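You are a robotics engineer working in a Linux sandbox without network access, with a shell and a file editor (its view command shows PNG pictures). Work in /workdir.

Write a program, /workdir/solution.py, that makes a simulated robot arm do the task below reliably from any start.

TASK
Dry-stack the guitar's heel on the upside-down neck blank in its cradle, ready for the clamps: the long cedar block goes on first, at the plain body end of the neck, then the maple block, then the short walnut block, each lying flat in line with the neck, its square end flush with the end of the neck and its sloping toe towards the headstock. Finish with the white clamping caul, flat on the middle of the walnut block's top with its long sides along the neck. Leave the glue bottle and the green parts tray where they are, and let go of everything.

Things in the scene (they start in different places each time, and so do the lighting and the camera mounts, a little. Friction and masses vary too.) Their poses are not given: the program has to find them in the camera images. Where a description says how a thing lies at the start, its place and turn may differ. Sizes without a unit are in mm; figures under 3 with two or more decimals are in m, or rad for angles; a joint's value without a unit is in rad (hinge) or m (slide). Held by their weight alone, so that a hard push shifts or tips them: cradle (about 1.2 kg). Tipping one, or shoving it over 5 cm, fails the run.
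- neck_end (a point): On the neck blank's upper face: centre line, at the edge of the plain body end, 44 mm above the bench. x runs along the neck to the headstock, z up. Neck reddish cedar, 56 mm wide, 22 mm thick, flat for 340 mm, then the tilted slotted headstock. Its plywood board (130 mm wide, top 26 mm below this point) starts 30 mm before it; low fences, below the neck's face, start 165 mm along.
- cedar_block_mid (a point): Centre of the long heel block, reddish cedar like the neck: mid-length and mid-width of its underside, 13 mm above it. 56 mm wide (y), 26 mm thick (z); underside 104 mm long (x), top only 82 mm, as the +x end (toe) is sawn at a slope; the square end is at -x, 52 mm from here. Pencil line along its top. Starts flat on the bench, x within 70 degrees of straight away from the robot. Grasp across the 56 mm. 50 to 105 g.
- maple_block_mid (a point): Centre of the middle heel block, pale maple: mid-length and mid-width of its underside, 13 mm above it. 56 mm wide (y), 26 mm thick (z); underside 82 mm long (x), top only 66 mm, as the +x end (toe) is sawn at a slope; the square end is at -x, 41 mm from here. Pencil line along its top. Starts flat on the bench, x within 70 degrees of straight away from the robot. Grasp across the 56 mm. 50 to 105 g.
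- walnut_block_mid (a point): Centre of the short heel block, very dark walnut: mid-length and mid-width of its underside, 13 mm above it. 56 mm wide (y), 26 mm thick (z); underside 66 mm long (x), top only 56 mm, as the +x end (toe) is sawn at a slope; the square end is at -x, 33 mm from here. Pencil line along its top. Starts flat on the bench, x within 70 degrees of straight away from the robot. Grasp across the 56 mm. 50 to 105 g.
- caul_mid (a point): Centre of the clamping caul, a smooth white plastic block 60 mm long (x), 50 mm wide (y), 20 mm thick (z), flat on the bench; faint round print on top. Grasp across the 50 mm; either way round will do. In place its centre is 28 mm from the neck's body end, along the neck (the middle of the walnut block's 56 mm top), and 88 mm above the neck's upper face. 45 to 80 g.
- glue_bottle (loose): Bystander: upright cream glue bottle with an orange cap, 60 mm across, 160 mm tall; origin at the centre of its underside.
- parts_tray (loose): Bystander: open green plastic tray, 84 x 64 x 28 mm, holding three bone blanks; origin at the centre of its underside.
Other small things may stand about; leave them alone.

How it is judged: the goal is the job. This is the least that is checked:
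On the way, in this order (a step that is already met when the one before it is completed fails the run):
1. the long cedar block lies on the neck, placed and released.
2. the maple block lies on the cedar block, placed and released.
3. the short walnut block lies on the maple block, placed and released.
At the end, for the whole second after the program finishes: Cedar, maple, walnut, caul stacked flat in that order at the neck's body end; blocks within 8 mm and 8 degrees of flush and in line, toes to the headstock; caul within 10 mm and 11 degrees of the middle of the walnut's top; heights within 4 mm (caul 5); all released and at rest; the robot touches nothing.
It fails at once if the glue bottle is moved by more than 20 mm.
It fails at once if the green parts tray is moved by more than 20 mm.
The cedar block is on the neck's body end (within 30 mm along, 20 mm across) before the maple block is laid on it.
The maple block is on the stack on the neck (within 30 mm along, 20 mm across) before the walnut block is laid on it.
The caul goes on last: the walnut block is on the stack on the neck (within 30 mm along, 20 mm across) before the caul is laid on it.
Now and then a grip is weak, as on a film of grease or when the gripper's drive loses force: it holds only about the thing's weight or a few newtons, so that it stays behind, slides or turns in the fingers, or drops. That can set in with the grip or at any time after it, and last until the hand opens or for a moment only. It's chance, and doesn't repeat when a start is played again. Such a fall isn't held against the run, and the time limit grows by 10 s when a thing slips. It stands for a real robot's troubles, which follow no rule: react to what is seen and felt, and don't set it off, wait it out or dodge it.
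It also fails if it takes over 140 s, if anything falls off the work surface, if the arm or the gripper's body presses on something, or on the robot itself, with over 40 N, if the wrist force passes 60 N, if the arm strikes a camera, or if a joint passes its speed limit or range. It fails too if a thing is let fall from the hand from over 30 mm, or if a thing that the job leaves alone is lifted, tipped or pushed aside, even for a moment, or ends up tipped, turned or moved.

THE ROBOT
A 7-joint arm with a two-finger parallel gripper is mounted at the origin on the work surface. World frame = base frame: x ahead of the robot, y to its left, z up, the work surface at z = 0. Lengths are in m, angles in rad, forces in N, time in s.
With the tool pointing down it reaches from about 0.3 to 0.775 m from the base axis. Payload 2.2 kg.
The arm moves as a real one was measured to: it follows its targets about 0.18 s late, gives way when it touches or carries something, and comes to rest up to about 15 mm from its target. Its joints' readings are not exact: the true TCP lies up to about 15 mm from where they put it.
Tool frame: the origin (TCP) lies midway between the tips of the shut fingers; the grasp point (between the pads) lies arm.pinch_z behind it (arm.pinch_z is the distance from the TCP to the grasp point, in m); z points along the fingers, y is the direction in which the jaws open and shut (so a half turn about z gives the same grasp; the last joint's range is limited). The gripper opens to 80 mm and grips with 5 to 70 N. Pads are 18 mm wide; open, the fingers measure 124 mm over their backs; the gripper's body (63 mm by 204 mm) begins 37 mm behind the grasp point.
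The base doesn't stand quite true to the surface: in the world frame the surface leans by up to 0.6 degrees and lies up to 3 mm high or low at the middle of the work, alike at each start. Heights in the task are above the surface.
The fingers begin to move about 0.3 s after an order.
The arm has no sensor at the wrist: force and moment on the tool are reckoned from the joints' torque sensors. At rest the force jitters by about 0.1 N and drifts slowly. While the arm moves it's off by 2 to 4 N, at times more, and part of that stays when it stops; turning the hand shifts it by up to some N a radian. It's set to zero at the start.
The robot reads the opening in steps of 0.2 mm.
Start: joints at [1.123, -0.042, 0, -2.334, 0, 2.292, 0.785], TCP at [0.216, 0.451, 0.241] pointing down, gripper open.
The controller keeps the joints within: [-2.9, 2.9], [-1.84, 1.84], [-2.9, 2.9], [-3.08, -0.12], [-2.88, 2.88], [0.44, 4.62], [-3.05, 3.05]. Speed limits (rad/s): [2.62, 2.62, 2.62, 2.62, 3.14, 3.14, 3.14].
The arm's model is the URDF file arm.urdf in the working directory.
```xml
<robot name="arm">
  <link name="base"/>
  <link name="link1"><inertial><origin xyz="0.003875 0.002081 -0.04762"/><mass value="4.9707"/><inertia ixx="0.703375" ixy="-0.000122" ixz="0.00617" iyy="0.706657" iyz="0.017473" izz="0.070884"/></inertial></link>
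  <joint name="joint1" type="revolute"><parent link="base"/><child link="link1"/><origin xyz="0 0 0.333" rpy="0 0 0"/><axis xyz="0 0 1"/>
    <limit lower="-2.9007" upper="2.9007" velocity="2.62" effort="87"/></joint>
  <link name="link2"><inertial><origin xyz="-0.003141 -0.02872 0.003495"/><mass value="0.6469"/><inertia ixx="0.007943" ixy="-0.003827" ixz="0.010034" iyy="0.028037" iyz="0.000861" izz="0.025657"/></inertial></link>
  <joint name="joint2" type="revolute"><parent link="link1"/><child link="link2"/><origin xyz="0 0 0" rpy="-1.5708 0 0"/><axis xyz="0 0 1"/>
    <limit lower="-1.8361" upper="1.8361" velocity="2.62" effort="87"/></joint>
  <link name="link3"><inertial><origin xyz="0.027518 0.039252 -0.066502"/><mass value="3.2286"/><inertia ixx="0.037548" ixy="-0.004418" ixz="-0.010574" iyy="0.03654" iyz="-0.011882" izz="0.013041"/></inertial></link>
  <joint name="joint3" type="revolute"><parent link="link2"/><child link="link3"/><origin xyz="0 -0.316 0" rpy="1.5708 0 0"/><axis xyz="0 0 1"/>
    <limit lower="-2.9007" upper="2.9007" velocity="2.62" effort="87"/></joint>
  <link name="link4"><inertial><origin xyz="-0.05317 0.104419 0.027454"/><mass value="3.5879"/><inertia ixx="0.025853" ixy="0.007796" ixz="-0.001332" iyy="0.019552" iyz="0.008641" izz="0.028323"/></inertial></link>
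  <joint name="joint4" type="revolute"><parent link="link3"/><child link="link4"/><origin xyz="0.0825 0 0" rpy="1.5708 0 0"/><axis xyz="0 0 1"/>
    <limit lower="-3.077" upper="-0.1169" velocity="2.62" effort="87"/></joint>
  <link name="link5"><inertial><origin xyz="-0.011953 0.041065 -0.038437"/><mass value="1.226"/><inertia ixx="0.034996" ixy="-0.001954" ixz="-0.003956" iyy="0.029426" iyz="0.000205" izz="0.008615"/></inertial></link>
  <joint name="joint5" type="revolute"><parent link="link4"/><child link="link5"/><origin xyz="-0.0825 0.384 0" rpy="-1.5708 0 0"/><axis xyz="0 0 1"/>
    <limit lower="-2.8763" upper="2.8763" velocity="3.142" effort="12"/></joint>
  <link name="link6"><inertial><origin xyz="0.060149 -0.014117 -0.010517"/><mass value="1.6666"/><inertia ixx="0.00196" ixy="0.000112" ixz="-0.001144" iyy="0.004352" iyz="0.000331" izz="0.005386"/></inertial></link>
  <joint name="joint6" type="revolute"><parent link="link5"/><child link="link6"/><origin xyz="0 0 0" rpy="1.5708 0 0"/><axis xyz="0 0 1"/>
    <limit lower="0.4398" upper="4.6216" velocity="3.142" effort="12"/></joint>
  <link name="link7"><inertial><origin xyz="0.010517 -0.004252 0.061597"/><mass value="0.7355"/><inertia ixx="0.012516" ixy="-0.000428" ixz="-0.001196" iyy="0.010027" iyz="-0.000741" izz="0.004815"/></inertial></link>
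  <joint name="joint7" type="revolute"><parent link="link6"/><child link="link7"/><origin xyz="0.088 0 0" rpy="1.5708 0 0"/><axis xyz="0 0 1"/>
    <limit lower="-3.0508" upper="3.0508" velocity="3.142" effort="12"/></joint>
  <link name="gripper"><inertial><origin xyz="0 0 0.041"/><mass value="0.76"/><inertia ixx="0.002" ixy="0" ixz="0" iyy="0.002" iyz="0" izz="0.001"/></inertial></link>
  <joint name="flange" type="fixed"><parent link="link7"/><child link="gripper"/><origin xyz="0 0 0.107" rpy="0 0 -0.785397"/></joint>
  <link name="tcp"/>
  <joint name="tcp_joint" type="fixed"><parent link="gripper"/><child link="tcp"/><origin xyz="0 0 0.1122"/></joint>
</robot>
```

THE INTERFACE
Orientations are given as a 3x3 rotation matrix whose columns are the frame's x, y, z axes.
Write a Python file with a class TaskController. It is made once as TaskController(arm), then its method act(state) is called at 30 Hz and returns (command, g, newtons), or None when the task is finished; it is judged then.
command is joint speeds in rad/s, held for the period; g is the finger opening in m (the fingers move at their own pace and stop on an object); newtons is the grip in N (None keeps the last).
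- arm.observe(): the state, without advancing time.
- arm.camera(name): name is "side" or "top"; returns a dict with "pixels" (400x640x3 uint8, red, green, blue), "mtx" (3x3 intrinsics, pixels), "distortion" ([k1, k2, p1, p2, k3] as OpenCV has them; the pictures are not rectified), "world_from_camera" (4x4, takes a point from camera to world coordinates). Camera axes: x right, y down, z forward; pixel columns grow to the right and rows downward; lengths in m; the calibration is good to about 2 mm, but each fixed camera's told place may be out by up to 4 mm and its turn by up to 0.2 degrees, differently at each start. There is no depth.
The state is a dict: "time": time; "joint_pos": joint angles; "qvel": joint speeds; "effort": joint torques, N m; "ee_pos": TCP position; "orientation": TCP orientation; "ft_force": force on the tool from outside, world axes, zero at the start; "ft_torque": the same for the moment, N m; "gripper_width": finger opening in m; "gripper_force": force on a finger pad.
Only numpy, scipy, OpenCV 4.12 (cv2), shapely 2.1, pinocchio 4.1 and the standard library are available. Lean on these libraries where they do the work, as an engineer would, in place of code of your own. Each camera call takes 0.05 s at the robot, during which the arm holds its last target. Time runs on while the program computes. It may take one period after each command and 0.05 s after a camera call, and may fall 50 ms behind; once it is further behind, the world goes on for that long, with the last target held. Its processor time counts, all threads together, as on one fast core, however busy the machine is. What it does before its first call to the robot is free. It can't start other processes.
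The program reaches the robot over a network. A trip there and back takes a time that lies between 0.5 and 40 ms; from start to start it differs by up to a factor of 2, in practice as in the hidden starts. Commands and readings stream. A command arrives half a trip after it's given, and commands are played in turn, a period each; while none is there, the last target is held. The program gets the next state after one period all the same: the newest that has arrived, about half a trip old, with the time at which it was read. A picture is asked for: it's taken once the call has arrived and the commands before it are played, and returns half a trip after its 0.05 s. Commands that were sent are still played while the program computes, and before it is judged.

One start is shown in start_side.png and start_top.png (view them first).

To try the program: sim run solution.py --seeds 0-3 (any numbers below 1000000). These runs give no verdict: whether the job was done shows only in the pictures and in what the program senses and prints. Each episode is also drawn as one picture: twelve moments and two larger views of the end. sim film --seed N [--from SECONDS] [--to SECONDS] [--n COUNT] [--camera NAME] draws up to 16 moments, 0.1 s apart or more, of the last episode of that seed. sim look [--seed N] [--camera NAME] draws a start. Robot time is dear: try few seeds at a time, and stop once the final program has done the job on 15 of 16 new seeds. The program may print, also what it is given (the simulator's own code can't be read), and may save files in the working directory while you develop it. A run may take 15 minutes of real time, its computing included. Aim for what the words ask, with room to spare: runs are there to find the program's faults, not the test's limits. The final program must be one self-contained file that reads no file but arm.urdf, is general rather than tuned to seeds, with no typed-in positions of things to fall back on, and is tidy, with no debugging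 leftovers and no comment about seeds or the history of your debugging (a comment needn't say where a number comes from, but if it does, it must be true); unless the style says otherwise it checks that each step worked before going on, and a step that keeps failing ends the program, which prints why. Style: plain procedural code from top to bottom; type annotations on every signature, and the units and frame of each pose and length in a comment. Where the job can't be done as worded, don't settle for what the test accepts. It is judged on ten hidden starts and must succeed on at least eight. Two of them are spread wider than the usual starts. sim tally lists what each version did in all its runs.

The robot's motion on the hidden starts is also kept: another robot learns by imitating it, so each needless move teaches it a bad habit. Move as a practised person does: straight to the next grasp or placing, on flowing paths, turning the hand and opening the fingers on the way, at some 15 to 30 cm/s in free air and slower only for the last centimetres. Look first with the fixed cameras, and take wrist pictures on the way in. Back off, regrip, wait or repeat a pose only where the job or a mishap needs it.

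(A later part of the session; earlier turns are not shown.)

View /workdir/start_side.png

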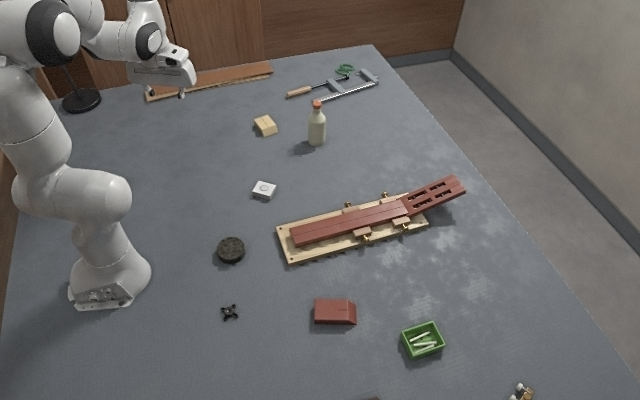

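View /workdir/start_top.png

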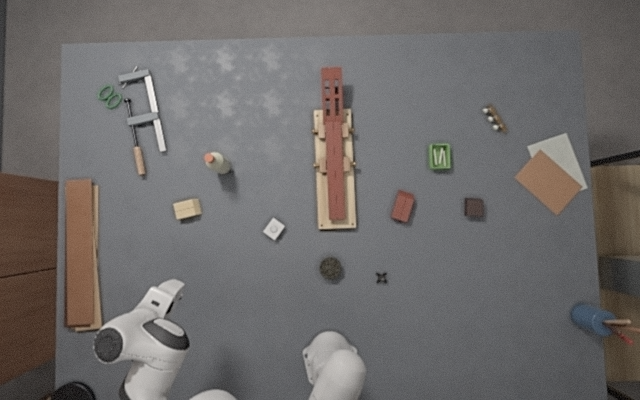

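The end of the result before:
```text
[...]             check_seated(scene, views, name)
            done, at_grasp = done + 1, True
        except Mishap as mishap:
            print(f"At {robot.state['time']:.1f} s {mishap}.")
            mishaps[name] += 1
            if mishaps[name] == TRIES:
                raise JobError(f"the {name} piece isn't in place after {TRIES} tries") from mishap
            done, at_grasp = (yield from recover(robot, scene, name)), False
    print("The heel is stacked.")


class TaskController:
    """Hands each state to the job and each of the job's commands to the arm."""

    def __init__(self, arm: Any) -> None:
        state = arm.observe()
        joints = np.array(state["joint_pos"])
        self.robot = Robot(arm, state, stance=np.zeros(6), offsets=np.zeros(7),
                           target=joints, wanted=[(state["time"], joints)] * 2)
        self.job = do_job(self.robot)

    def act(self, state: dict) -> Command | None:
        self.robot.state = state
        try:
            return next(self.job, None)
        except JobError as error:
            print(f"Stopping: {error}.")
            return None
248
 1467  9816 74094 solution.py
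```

```bash
cd /workdir; export OMP_NUM_THREADS=1; python3 - <<'E'
import sys;sys.path.append('dev')
from ed import *
rep("# The servo, as fitted to logged motion: springs and dampers at the joints and at the tool.","# A model of the servo: springs and dampers at the joints and at the tool, and friction.")
rep('''JOINT_SPEED = 0.75 * MODEL.velocityLimit                        # rad/s, the most commanded
''','''JOINT_SPEED = 0.75 * MODEL.velocityLimit                        # rad/s, the most commanded
ERROR_GAIN = 0.4   # share of a joint's error that is added to its target
TRIM_RATE = 1.5    # 1/s: how fast a lasting error is worked off
CREEP = 0.015      # rad/s: below this speed, friction is made up for only in part
''')
rep("robot.trim + 1.5 * PERIOD","robot.trim + TRIM_RATE * PERIOD");rep("+ 0.4 * error","+ ERROR_GAIN * error")
rep("    robot.rub += 0.6 * (np.tanh((speed + 0.02 * acceleration + 1.5 * error) / 0.015) - robot.rub)\n","    coming = speed + 0.02 * acceleration + TRIM_RATE * error  # rad/s\n    robot.rub += 0.6 * (np.tanh(coming / CREEP) - robot.rub)\n")
rep("corners(name)) for name in PIECES if name != without]\n    heights","corners(name))\n               for name in PIECES if name != without]\n    heights")
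rep("    possible = (needed - 2 * gap < FULL_OPENING - 0.009) & ((abs(slope) < 0.9) | (options[:, 6] == 0))\n","    possible = needed - 2 * gap < FULL_OPENING - 0.009\n    if abs(slope) > 0.9:  # a tumbled block is only gripped squarely across its width\n        possible &= (by_ends == 0) & (skew == 0)\n")
rep('''    survey(scene, look(robot, scene, "top", 4), look(robot, scene, "side"), robot.state["joint_pos"])''','''    top, side = look(robot, scene, "top", 4), look(robot, scene, "side")
    survey(scene, top, side, robot.state["joint_pos"])''')
rep("began + 1.0","began + 1.2")
rep('''    while pressed < 2:
        check_hold(robot)
        if robot.stance[2] < lowest:
            raise Mishap(f"the {robot.holding} piece met nothing to rest on")
''','''    while pressed < 2 and robot.stance[2] > lowest:
        check_hold(robot)
''')
rep("    That is due when the hand's world z is due (m); it goes no lower than lowest (m).\n","    due is the hand's world z (m) at which that should happen. The hand stops at lowest (m)\n    in any case, as a weakly held piece slides up between the pads without being felt.\n")
rep("place[2] - 0.02)","place[2] - 0.014)")
rep('''"""Carry the piece to over its seat; give back the seating stance and the stances left."""''','''"""Carry the piece to over its goal; give back the placing stance and the stances left."""''')
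rep("until the stack bears it, and let go","until it rests, and let go")
rep("    load = [0, 0,","    # The piece as one more box on the hand, in m, in the stance's frame.\n    load = [0, 0,")
s=open(P).read()
import re
m=re.search(r'(?ms)^def open_fingers\(.*?\n\n\n',s);s=s.replace(m[0],'').replace('def look(robot',m[0]+'def look(robot');open(P,'w').write(s)
fn('check_seated','''
def check_seated(scene: Scene, views: list[View], name: str) -> None:
    """Raise a mishap unless the views show the piece flush and in line on its seat."""
    seat = np.r_[seat_frame(scene, name)[:2, 3], scene.mean[SLOT["neck"]][2]]  # a spot
    period = np.pi if name == "caul" else 2 * np.pi
    yaws = seat[2] + grid(np.arange(0, period, np.pi / 2), [-0.1, 0, 0.1]).sum(1)
    rest = make_frame([0, 0, NECK_TOP + SEATS[name][1]])
    scores, errors = [], []
    for view in views:
        score, spot = refine(scene.mean, view, name, rest, seat)
        # The edges beneath the piece make rival fits, so these have to win clearly.
        rival = search(scene.mean, view, name, rest, seat[:2], 0.009, yaws, 2)[0]
        if rival[0] > 1.15 * score:
            score, spot = rival
        scores.append(max(score, 0))
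        errors.append(np.r_[spot[:2] - seat[:2], wrap(spot[2] - seat[2], period)])
    if np.mean(scores) < LEAST_SCORE:
        raise Mishap(f"the {name} piece is not to be seen on its seat")
    error = np.average(errors, axis=0, weights=scores)
    off, turn = np.linalg.norm(error[:2]), abs(error[2])  # m, rad
    finding = f"the {name} piece lies {off * 1000:.1f} mm and {np.degrees(turn):.1f} degrees off"
    if off > SLACK or turn > TURN_SLACK:
        raise Mishap(finding)
    print(f"Seated: {finding}.")
''')
fn('recover','''
def let_go(robot: Robot, scene: Scene, name: str) -> Steps:
    """Empty the hand after a mishap; give back where the piece was last known (m, world)."""
    near = (stance_frame(robot.stance) if robot.holding else frame_of(scene, name))[:3, 3]
    if robot.holding:
        with suppress(Mishap):  # the piece is gone already
            yield from touch_down(robot, scene, np.zeros((0, 6)), PAD_HEIGHT, -0.01)
    robot.trim = np.zeros(7)
    yield from open_fingers(robot)
    return near


def find_again(robot: Robot, scene: Scene, name: str, near: Array) -> Steps:
    """Get out of the cameras' way and find the piece near a point (m, world); give the views."""
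    for _ in range(3):
        region = near * [1, 1, 0] + grid([-0.08, 0, 0.08], [-0.08, 0, 0.08], [0.03])  # m, world
        yield from follow(robot, scene, plan_lookout(robot, scene, scene.first, region))
        views = [look(robot, scene, "top", 3), look(robot, scene, "side")]
        if relocate(scene, views, name, near, robot.state["joint_pos"]) < 2 * LEAST_SCORE:
            near = robot.stance[:3]  # it may lie under the hand
        elif len(clear_views(robot, scene, views, name)) < len(views):
            near = frame_of(scene, name)[:3, 3]
        else:
            return views
    raise JobError(f"the {name} piece is lost from sight")


def take_stock(robot: Robot, scene: Scene, name: str, near: Array) -> Steps:
    """Find the piece again near a point (m, world); give back how many pieces are seated."""
    views = yield from find_again(robot, scene, name, near)
    done = list(PIECES).index(name)
    offset = np.linalg.inv(seat_frame(scene, name)) @ frame_of(scene, name)  # seat from piece
    lined_up = abs(offset[0, 0]) if name == "caul" else offset[0, 0]
    if np.linalg.norm(offset[:3, 3]) < SLACK and min(lined_up, offset[2, 2]) > np.cos(TURN_SLACK):
        print(f"Seated: a better look shows the {name} piece in its place.")
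        return done + 1
    if done and offset[2, 3] < -0.005:  # it isn't on the stack, which it may have knocked
        beneath = list(PIECES)[done - 1]
        try:
            if clear := clear_views(robot, scene, views, beneath):
                check_seated(scene, clear, beneath)
        except Mishap as mishap:
            print(f"Also, {mishap}.")
            return (yield from take_stock(robot, scene, beneath, frame_of(scene, beneath)[:3, 3]))
    return done
''')
rep('''            if not robot.grasp.seats:
                done, at_grasp = (yield from recover(robot, scene, name)), False
                continue
            views = yield from move_on(robot, scene, name, order[done + 1])
            check_seated(scene, views, name)
            done, at_grasp = done + 1, True
''','''            if robot.grasp.seats:
                views = yield from move_on(robot, scene, name, order[done + 1])
                check_seated(scene, views, name)
                done, at_grasp = done + 1, True
                continue
            near = place[:3]  # a tumbled block, put down on the bench while it is righted
''')
rep('''            done, at_grasp = (yield from recover(robot, scene, name)), False
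''','''            near = yield from let_go(robot, scene, name)
        done = yield from take_stock(robot, scene, name, near)
        at_grasp = False
''')
E
sed -i 's/for _ in range(3)\]/for _ in range(4 if n=="top" else 1)]/' dev/grab.py; sim run dev/grab.py --seeds 20-59 > /tmp/o.txt; python3 - <<'E'
import re,os
for s,f in re.findall(r'seed (\d+): ran.*?FILE (\S+)',open('/tmp/o.txt').read(),re.S): os.rename(f,f'data/s{s}.pkl')
E
sed '/^rg=/,$d' dev/op.py > dev/op3.py; cat >> dev/op3.py <<'E'
ims=[]
for s in eval(sys.argv[1]):
    try:
        sc,st=mk(s);q=st['joint_pos'];r=S.Robot(Arm,st,np.zeros(6),np.zeros(7),q,[(0,q)]);r.stance=S.stance_at(r,q);o=[];t=''
        for n,v in(('cedar',0),('maple',0),('walnut',0),('walnut',1),('caul',0),('neck',1)):ims.append(cv2.putText(draw(sc,sc.first[v],n,k=3.6,W=150),str(s),(3,14),0,.5,(0,255,255)))
        for n in S.PIECES:
            y=np.degrees(S.wrap(sc.mean[S.SLOT[n]][2]));b=S.obstacles(sc,n);o+=cycle(r,sc,n);G=r.grasp
            t+=f'|y{y:4.0f} p{abs(G.stance[4]):.1f} s{G.span*1e3:.0f} o{G.opening*1e3:.0f} c{S.clearances([G.stance],S.hand_boxes(G.opening),b)[0]*1e3:2.0f}'
        o=np.array(o);print(s,sc.clutter[0,:2],t,'%.2f %.2f %.3f z%.2f'%(o[:,0].max(),o[:,1].min(),o[:,2].min(),o[1:,3].max()))
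    except S.JobError as e:print(s,e)
cv2.imwrite(sys.argv[2],tile(ims,12))
E
python3 dev/op3.py 'range(40,60)' pics/z2.png > /tmp/2 & python3 dev/op3.py 'range(20,40)' pics/z.png; wait; cat /tmp/2
```

View /workdir/pics/z.png

View /workdir/pics/z2.png

```text
20 [0.66 0.34] |y  67 p0.0 s56 o80 c50|y -56 p0.0 s56 o80 c50|y  33 p0.0 s56 o80 c50|y 149 p0.0 s50 o74 c50 0.54 0.29 0.130 z0.20
21 [0.71 0.32] |y -79 p0.0 s56 o66 c11|y  35 p0.0 s56 o80 c50|y  26 p0.0 s56 o80 c50|y  90 p0.0 s50 o74 c50 0.45 0.32 0.115 z0.20
22 [0.7  0.37] |y  53 p0.0 s56 o80 c31|y -72 p0.0 s56 o80 c35|y  62 p0.0 s56 o80 c39|y  51 p0.0 s50 o74 c50 0.51 0.60 0.120 z0.20
23 [0.71 0.39] |y -52 p0.0 s56 o80 c50|y -26 p0.0 s56 o80 c16|y -30 p0.0 s56 o80 c50|y 144 p0.0 s50 o74 c34 0.32 0.23 0.096 z0.20
24 [0.65 0.35] |y -62 p0.0 s56 o80 c50|y -33 p0.0 s56 o80 c50|y  11 p0.0 s56 o80 c35|y  50 p0.0 s50 o74 c50 0.53 0.31 0.090 z0.20
25 [0.64 0.34] |y  35 p0.0 s56 o80 c50|y  64 p0.0 s56 o80 c26|y  15 p0.0 s56 o80 c33|y 102 p0.0 s50 o74 c50 0.59 0.47 0.090 z0.20
26 [0.68 0.41] |y -67 p0.0 s56 o80 c50|y  -9 p0.0 s56 o80 c31|y -61 p0.0 s56 o80 c37|y  55 p0.0 s50 o74 c50 0.58 0.24 0.109 z0.20
27 [0.65 0.34] |y -65 p0.0 s56 o80 c36|y -40 p0.0 s56 o80 c50|y  -3 p0.0 s56 o80 c50|y 138 p0.0 s50 o74 c50 0.40 0.24 0.130 z0.20
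28 [0.64 0.35] |y  73 p0.4 s56 o80 c13|y  77 p0.0 s56 o70 c11|y -37 p0.0 s56 o80 c50|y 114 p0.0 s50 o74 c50 0.71 0.74 0.102 z0.20
29 [0.7  0.42] |y -21 p0.0 s56 o80 c28|y  38 p0.0 s56 o80 c41|y -23 p0.0 s56 o80 c33|y  76 p0.0 s50 o74 c50 0.46 0.55 0.083 z0.20
30 [0.67 0.37] |y -26 p0.0 s56 o80 c50|y  16 p0.0 s56 o80 c34|y  30 p0.0 s56 o80 c50|y  16 p0.0 s50 o74 c31 0.41 0.56 0.051 z0.20
31 [0.7  0.41] |y -58 p0.0 s56 o80 c50|y  68 p0.2 s56 o80 c 5|y -66 p0.0 s56 o80 c45|y  24 p0.0 s50 o74 c50 0.53 0.50 0.080 z0.20
32 [0.7  0.39] |y  46 p0.0 s56 o80 c50|y  12 p0.0 s56 o80 c27|y  -5 p0.0 s56 o80 c50|y  67 p0.2 s50 o74 c12 0.38 0.59 0.083 z0.20
33 [0.66 0.37] |y  23 p0.0 s56 o80 c50|y -47 p0.0 s56 o80 c50|y  47 p0.0 s56 o80 c50|y  13 p0.0 s50 o74 c39 0.46 0.69 0.073 z0.20
34 [0.68 0.36] |y  43 p0.0 s56 o80 c50|y  27 p0.0 s56 o80 c46|y  51 p0.0 s56 o80 c50|y 113 p0.0 s50 o74 c50 0.44 0.32 0.130 z0.20
35 [0.65 0.41] |y  30 p0.0 s56 o80 c47|y -45 p0.0 s56 o80 c50|y -54 p0.0 s56 o80 c35|y 131 p0.0 s50 o74 c38 0.66 0.23 0.114 z0.20
36 [0.69 0.36] |y  31 p0.0 s56 o80 c50|y   3 p0.0 s56 o80 c50|y -37 p0.0 s56 o80 c50|y   6 p0.0 s50 o74 c34 0.28 0.62 0.110 z0.20
37 the neck is not to be seen
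38 [0.65 0.36] |y -10 p0.0 s56 o80 c13|y -65 p0.0 s56 o80 c50|y -31 p0.0 s56 o80 c50|y 115 p0.0 s50 o74 c50 0.38 0.31 0.089 z0.20
39 [0.66 0.36] |y -28 p0.0 s56 o80 c19|y  43 p0.0 s56 o80 c50|y  17 p0.0 s56 o80 c35|y 160 p0.0 s50 o74 c36 0.34 0.57 0.130 z0.20
40 [0.65 0.41] |y -16 p0.0 s56 o80 c50|y -73 p0.0 s56 o80 c50|y -50 p0.0 s56 o80 c50|y 150 p0.0 s50 o74 c48 0.39 0.49 0.125 z0.20
41 [0.71 0.33] |y  24 p0.0 s56 o80 c50|y  64 p0.0 s56 o80 c11|y  74 p0.0 s56 o80 c23|y 156 p0.0 s50 o74 c50 0.48 0.22 0.116 z0.20
42 [0.69 0.36] |y  50 p0.0 s56 o80 c50|y  62 p0.0 s56 o80 c50|y -24 p0.0 s56 o80 c50|y  38 p0.0 s50 o74 c48 0.37 0.69 0.115 z0.20
43 [0.64 0.42] |y -54 p0.0 s56 o80 c50|y  37 p0.0 s56 o80 c50|y -77 p0.0 s56 o80 c50|y 139 p0.0 s50 o74 c50 0.58 0.24 0.130 z0.20
44 [0.68 0.32] |y -12 p0.0 s56 o80 c44|y -34 p0.0 s56 o80 c30|y -56 p0.0 s56 o80 c24|y  70 p0.0 s50 o74 c33 0.43 0.27 0.050 z0.20
45 [0.65 0.41] |y  23 p0.0 s56 o80 c35|y  62 p0.0 s56 o80 c39|y  23 p0.0 s56 o80 c50|y  23 p0.0 s50 o74 c50 0.33 0.23 0.114 z0.20
46 [0.65 0.4 ] |y  41 p0.0 s56 o80 c50|y -12 p0.0 s56 o80 c50|y  15 p0.0 s56 o80 c50|y 172 p0.0 s50 o74 c37 0.29 0.62 0.085 z0.20
47 [0.69 0.39] |y  41 p0.0 s56 o80 c42|y  44 p0.0 s56 o80 c48|y  -6 p0.0 s56 o80 c50|y 141 p0.0 s50 o74 c50 0.43 0.56 0.062 z0.20
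48 [0.68 0.34] |y  -5 p0.0 s56 o80 c50|y -73 p0.0 s56 o80 c23|y -33 p0.0 s56 o80 c50|y 170 p0.0 s50 o74 c50 0.29 0.64 0.130 z0.20
49 [0.72 0.33] |y  76 p0.0 s56 o80 c50|y  24 p0.0 s56 o80 c16|y  11 p0.0 s56 o80 c42|y 108 p0.0 s50 o74 c50 0.40 0.24 0.073 z0.20
50 [0.55 0.31] |y  28 p0.0 s56 o80 c20|y -28 p0.0 s69 o80 c20|y  62 p0.0 s56 o80 c10|y  22 p0.0 s50 o74 c50 0.45 0.48 0.030 z0.29
51 [0.69 0.33] |y  29 p0.0 s56 o80 c50|y  32 p0.0 s56 o80 c26|y  53 p0.0 s56 o80 c34|y 160 p0.0 s50 o74 c50 0.38 0.74 0.093 z0.20
52 [0.69 0.39] |y -56 p0.0 s56 o80 c50|y  20 p0.0 s56 o80 c50|y -80 p0.0 s56 o80 c50|y 126 p0.0 s50 o74 c50 0.56 0.19 0.130 z0.20
53 [0.67 0.38] |y  23 p0.0 s56 o80 c21|y -14 p0.0 s56 o80 c46|y  42 p0.0 s56 o66 c12|y  59 p0.0 s50 o74 c50 0.36 0.63 0.071 z0.20
54 [0.68 0.33] |y -41 p0.0 s56 o80 c50|y  42 p0.0 s56 o80 c50|y -11 p0.0 s56 o80 c50|y 122 p0.0 s50 o74 c50 0.43 0.22 0.130 z0.20
55 [0.7  0.33] |y  55 p0.0 s56 o80 c33|y -15 p0.0 s56 o80 c15|y  90 p0.0 s56 o80 c50|y  46 p0.0 s50 o74 c50 0.38 0.37 0.091 z0.20
56 [0.69 0.36] |y -26 p0.0 s56 o80 c50|y  14 p0.0 s56 o80 c25|y  73 p0.0 s56 o80 c50|y  33 p0.0 s50 o74 c50 0.46 0.70 0.130 z0.20
57 [0.71 0.37] |y  30 p0.0 s56 o80 c26|y  -2 p0.0 s56 o80 c50|y   1 p0.0 s56 o80 c50|y  18 p0.0 s50 o74 c50 0.40 0.44 0.130 z0.20
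58 [0.67 0.37] |y -53 p0.0 s56 o80 c35|y -19 p0.0 s56 o80 c45|y  32 p0.0 s56 o80 c50|y  75 p0.0 s50 o74 c17 0.33 0.31 0.069 z0.20
59 [0.67 0.35] |y  46 p0.0 s56 o80 c25|y  26 p0.0 s56 o80 c44|y -44 p0.0 s56 o80 c50|y  75 p0.0 s50 o74 c50 0.52 0.24 0.130 z0.20
```

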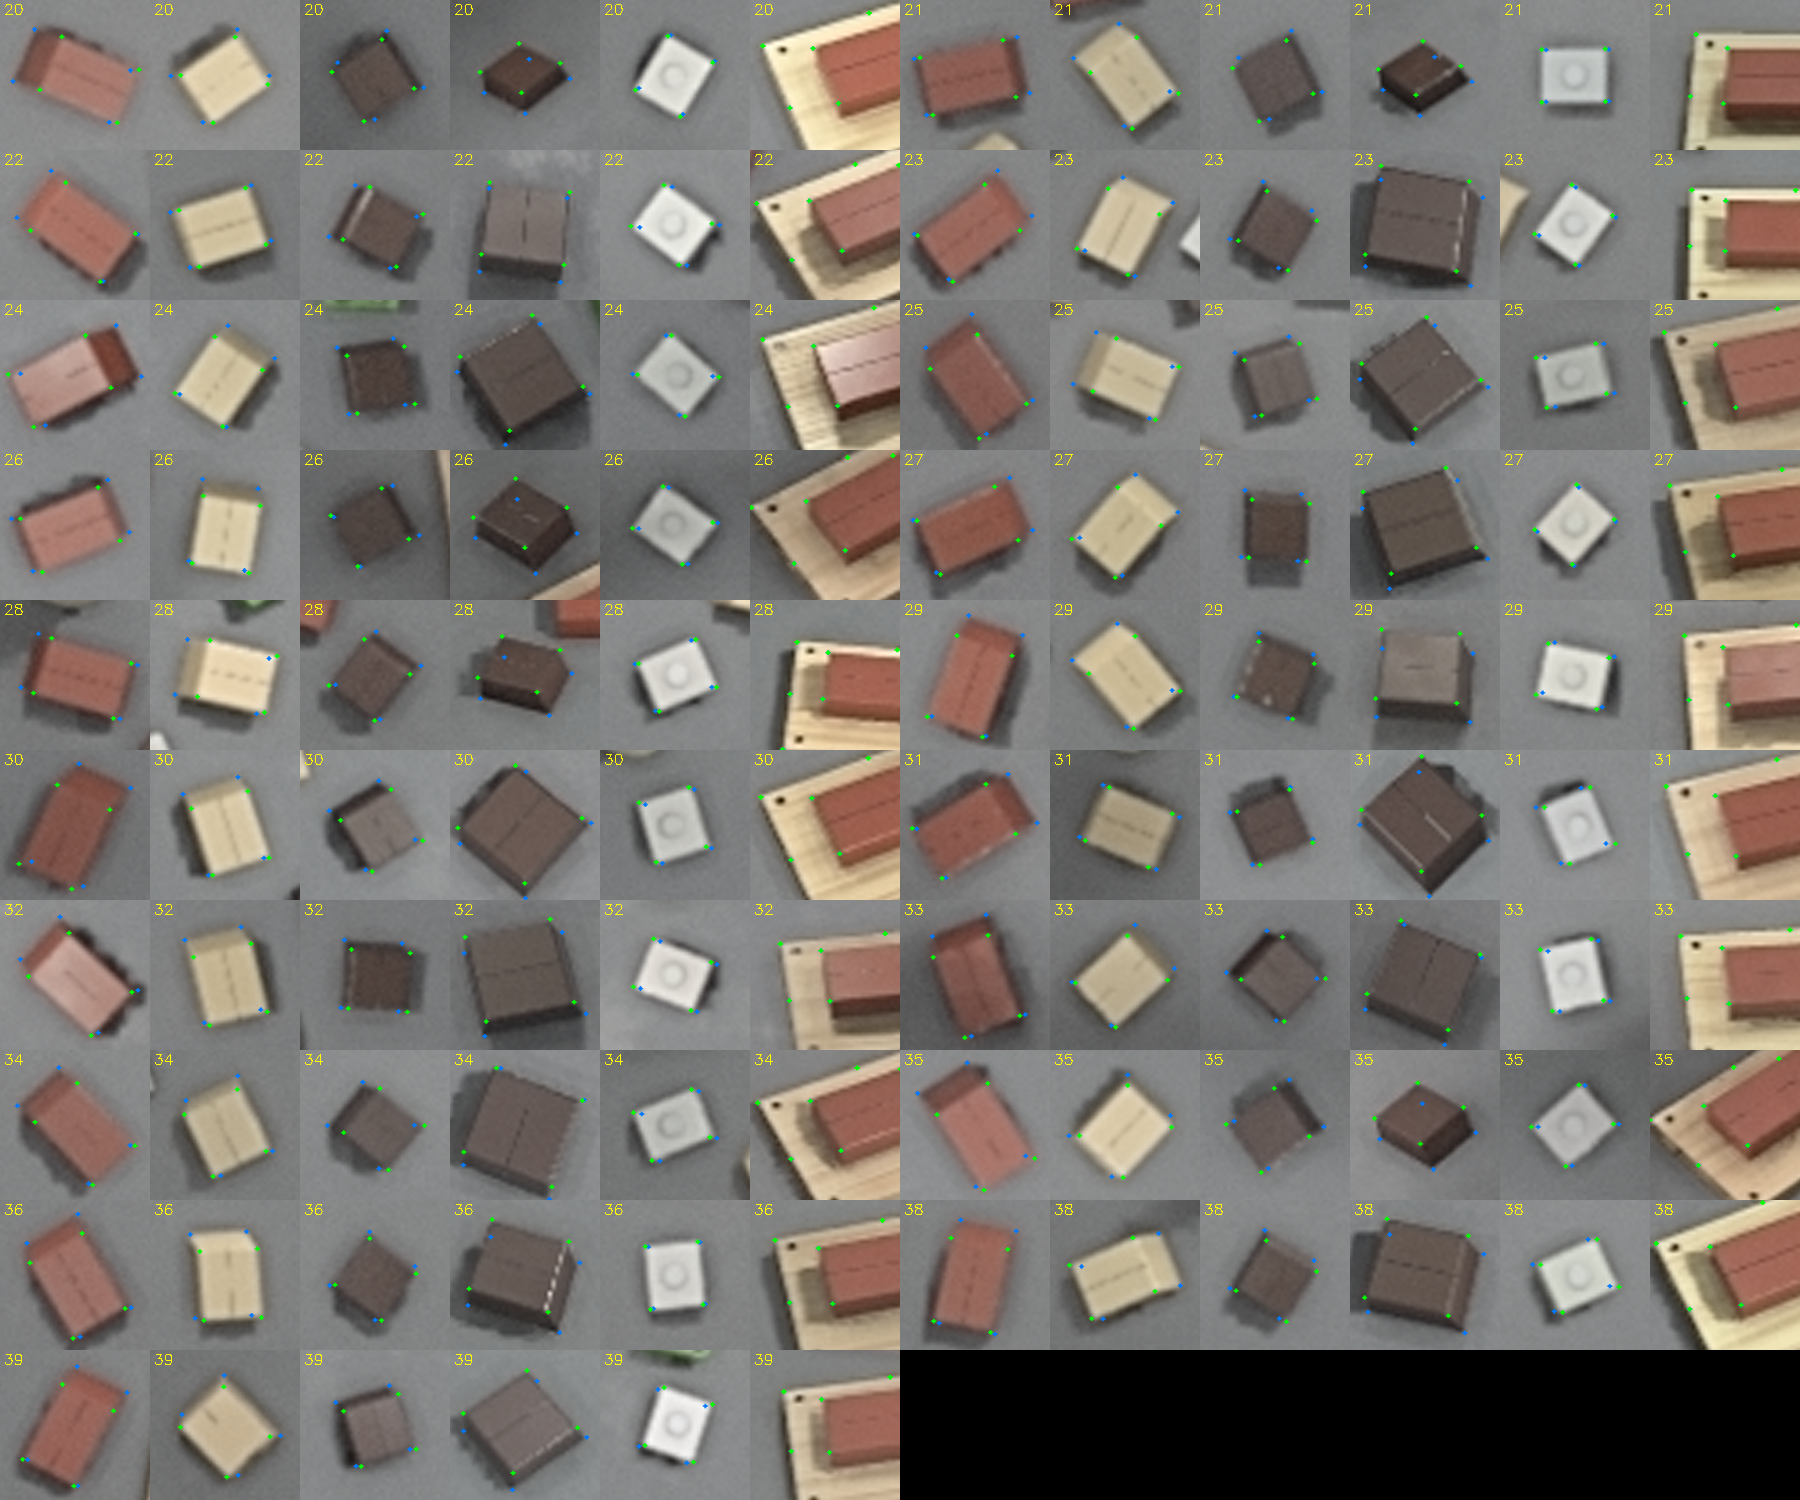

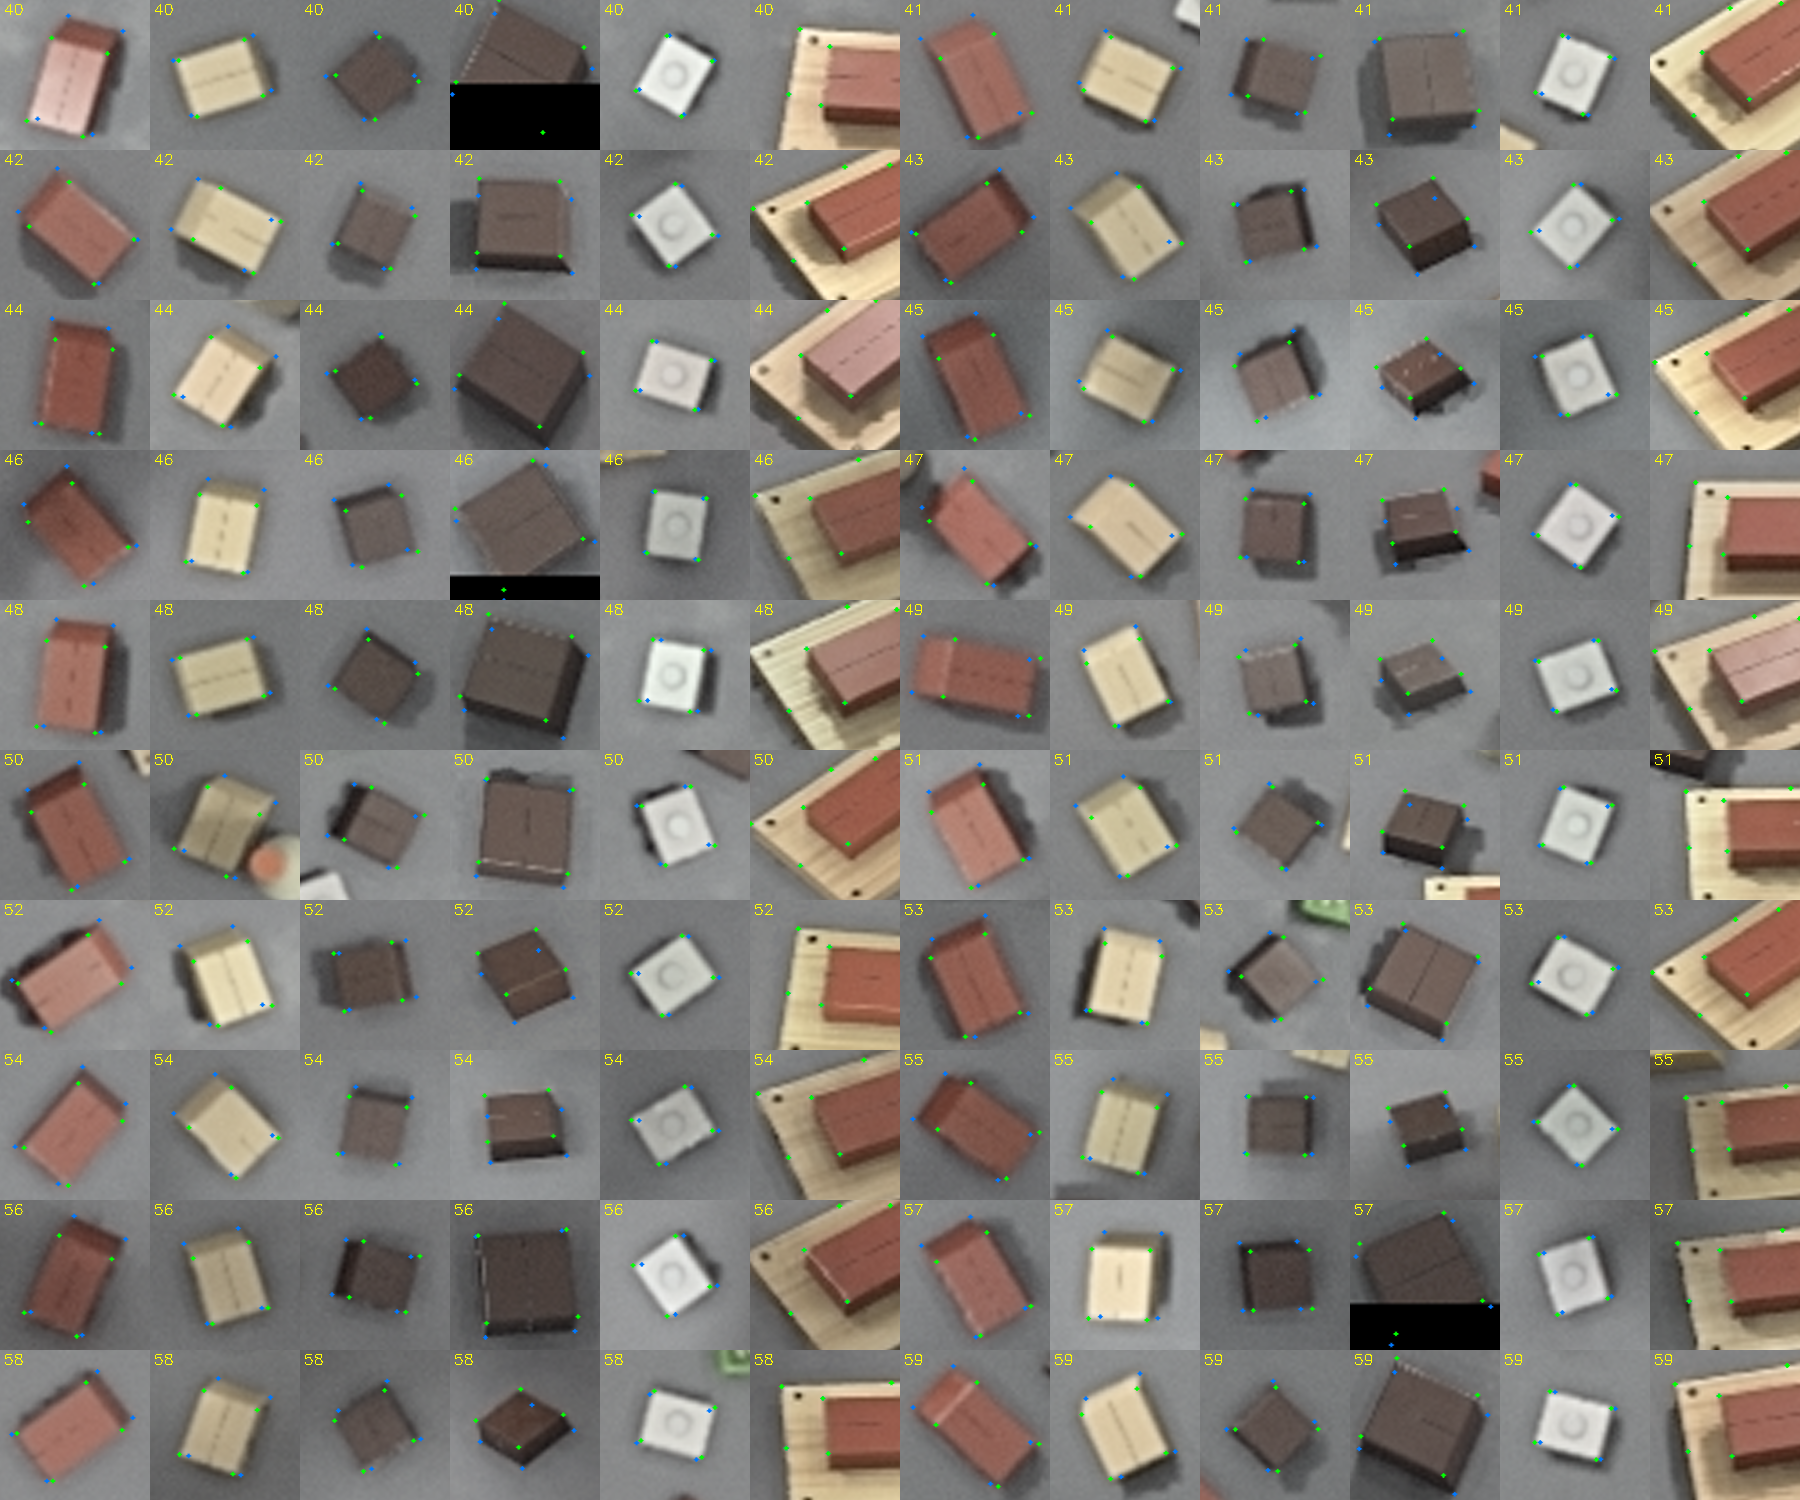

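```bash
cd /workdir/dev; export OMP_NUM_THREADS=1; cd ..; python3 - <<'E'
import sys;sys.path.append('dev')
from ms import *
a=np.hstack([L('s37')['top'][0]['pixels'],L('s50')['top'][0]['pixels'],L('s55')['top'][0]['pixels']])[...,::-1]
sc,st=mk(55);b=np.hstack([draw(sc,v,'walnut',k=14,W=480) for v in sc.first]*2)
m=sc.mean[S.SLOT['walnut']]
for v in sc.first:print([round(S.search(sc.mean,v,'walnut',sc.rest['walnut'],m[:2],.012,m[2:]+k*np.pi/2,3)[0][0],1) for k in range(4)])
cv2.imwrite('pics/z.png',np.vstack([a,b]))
E
```

View /workdir/pics/z.png

```text
[28.4, 18.4, 17.1, 16.3]
[32.1, 22.7, 20.7, 30.4]
```

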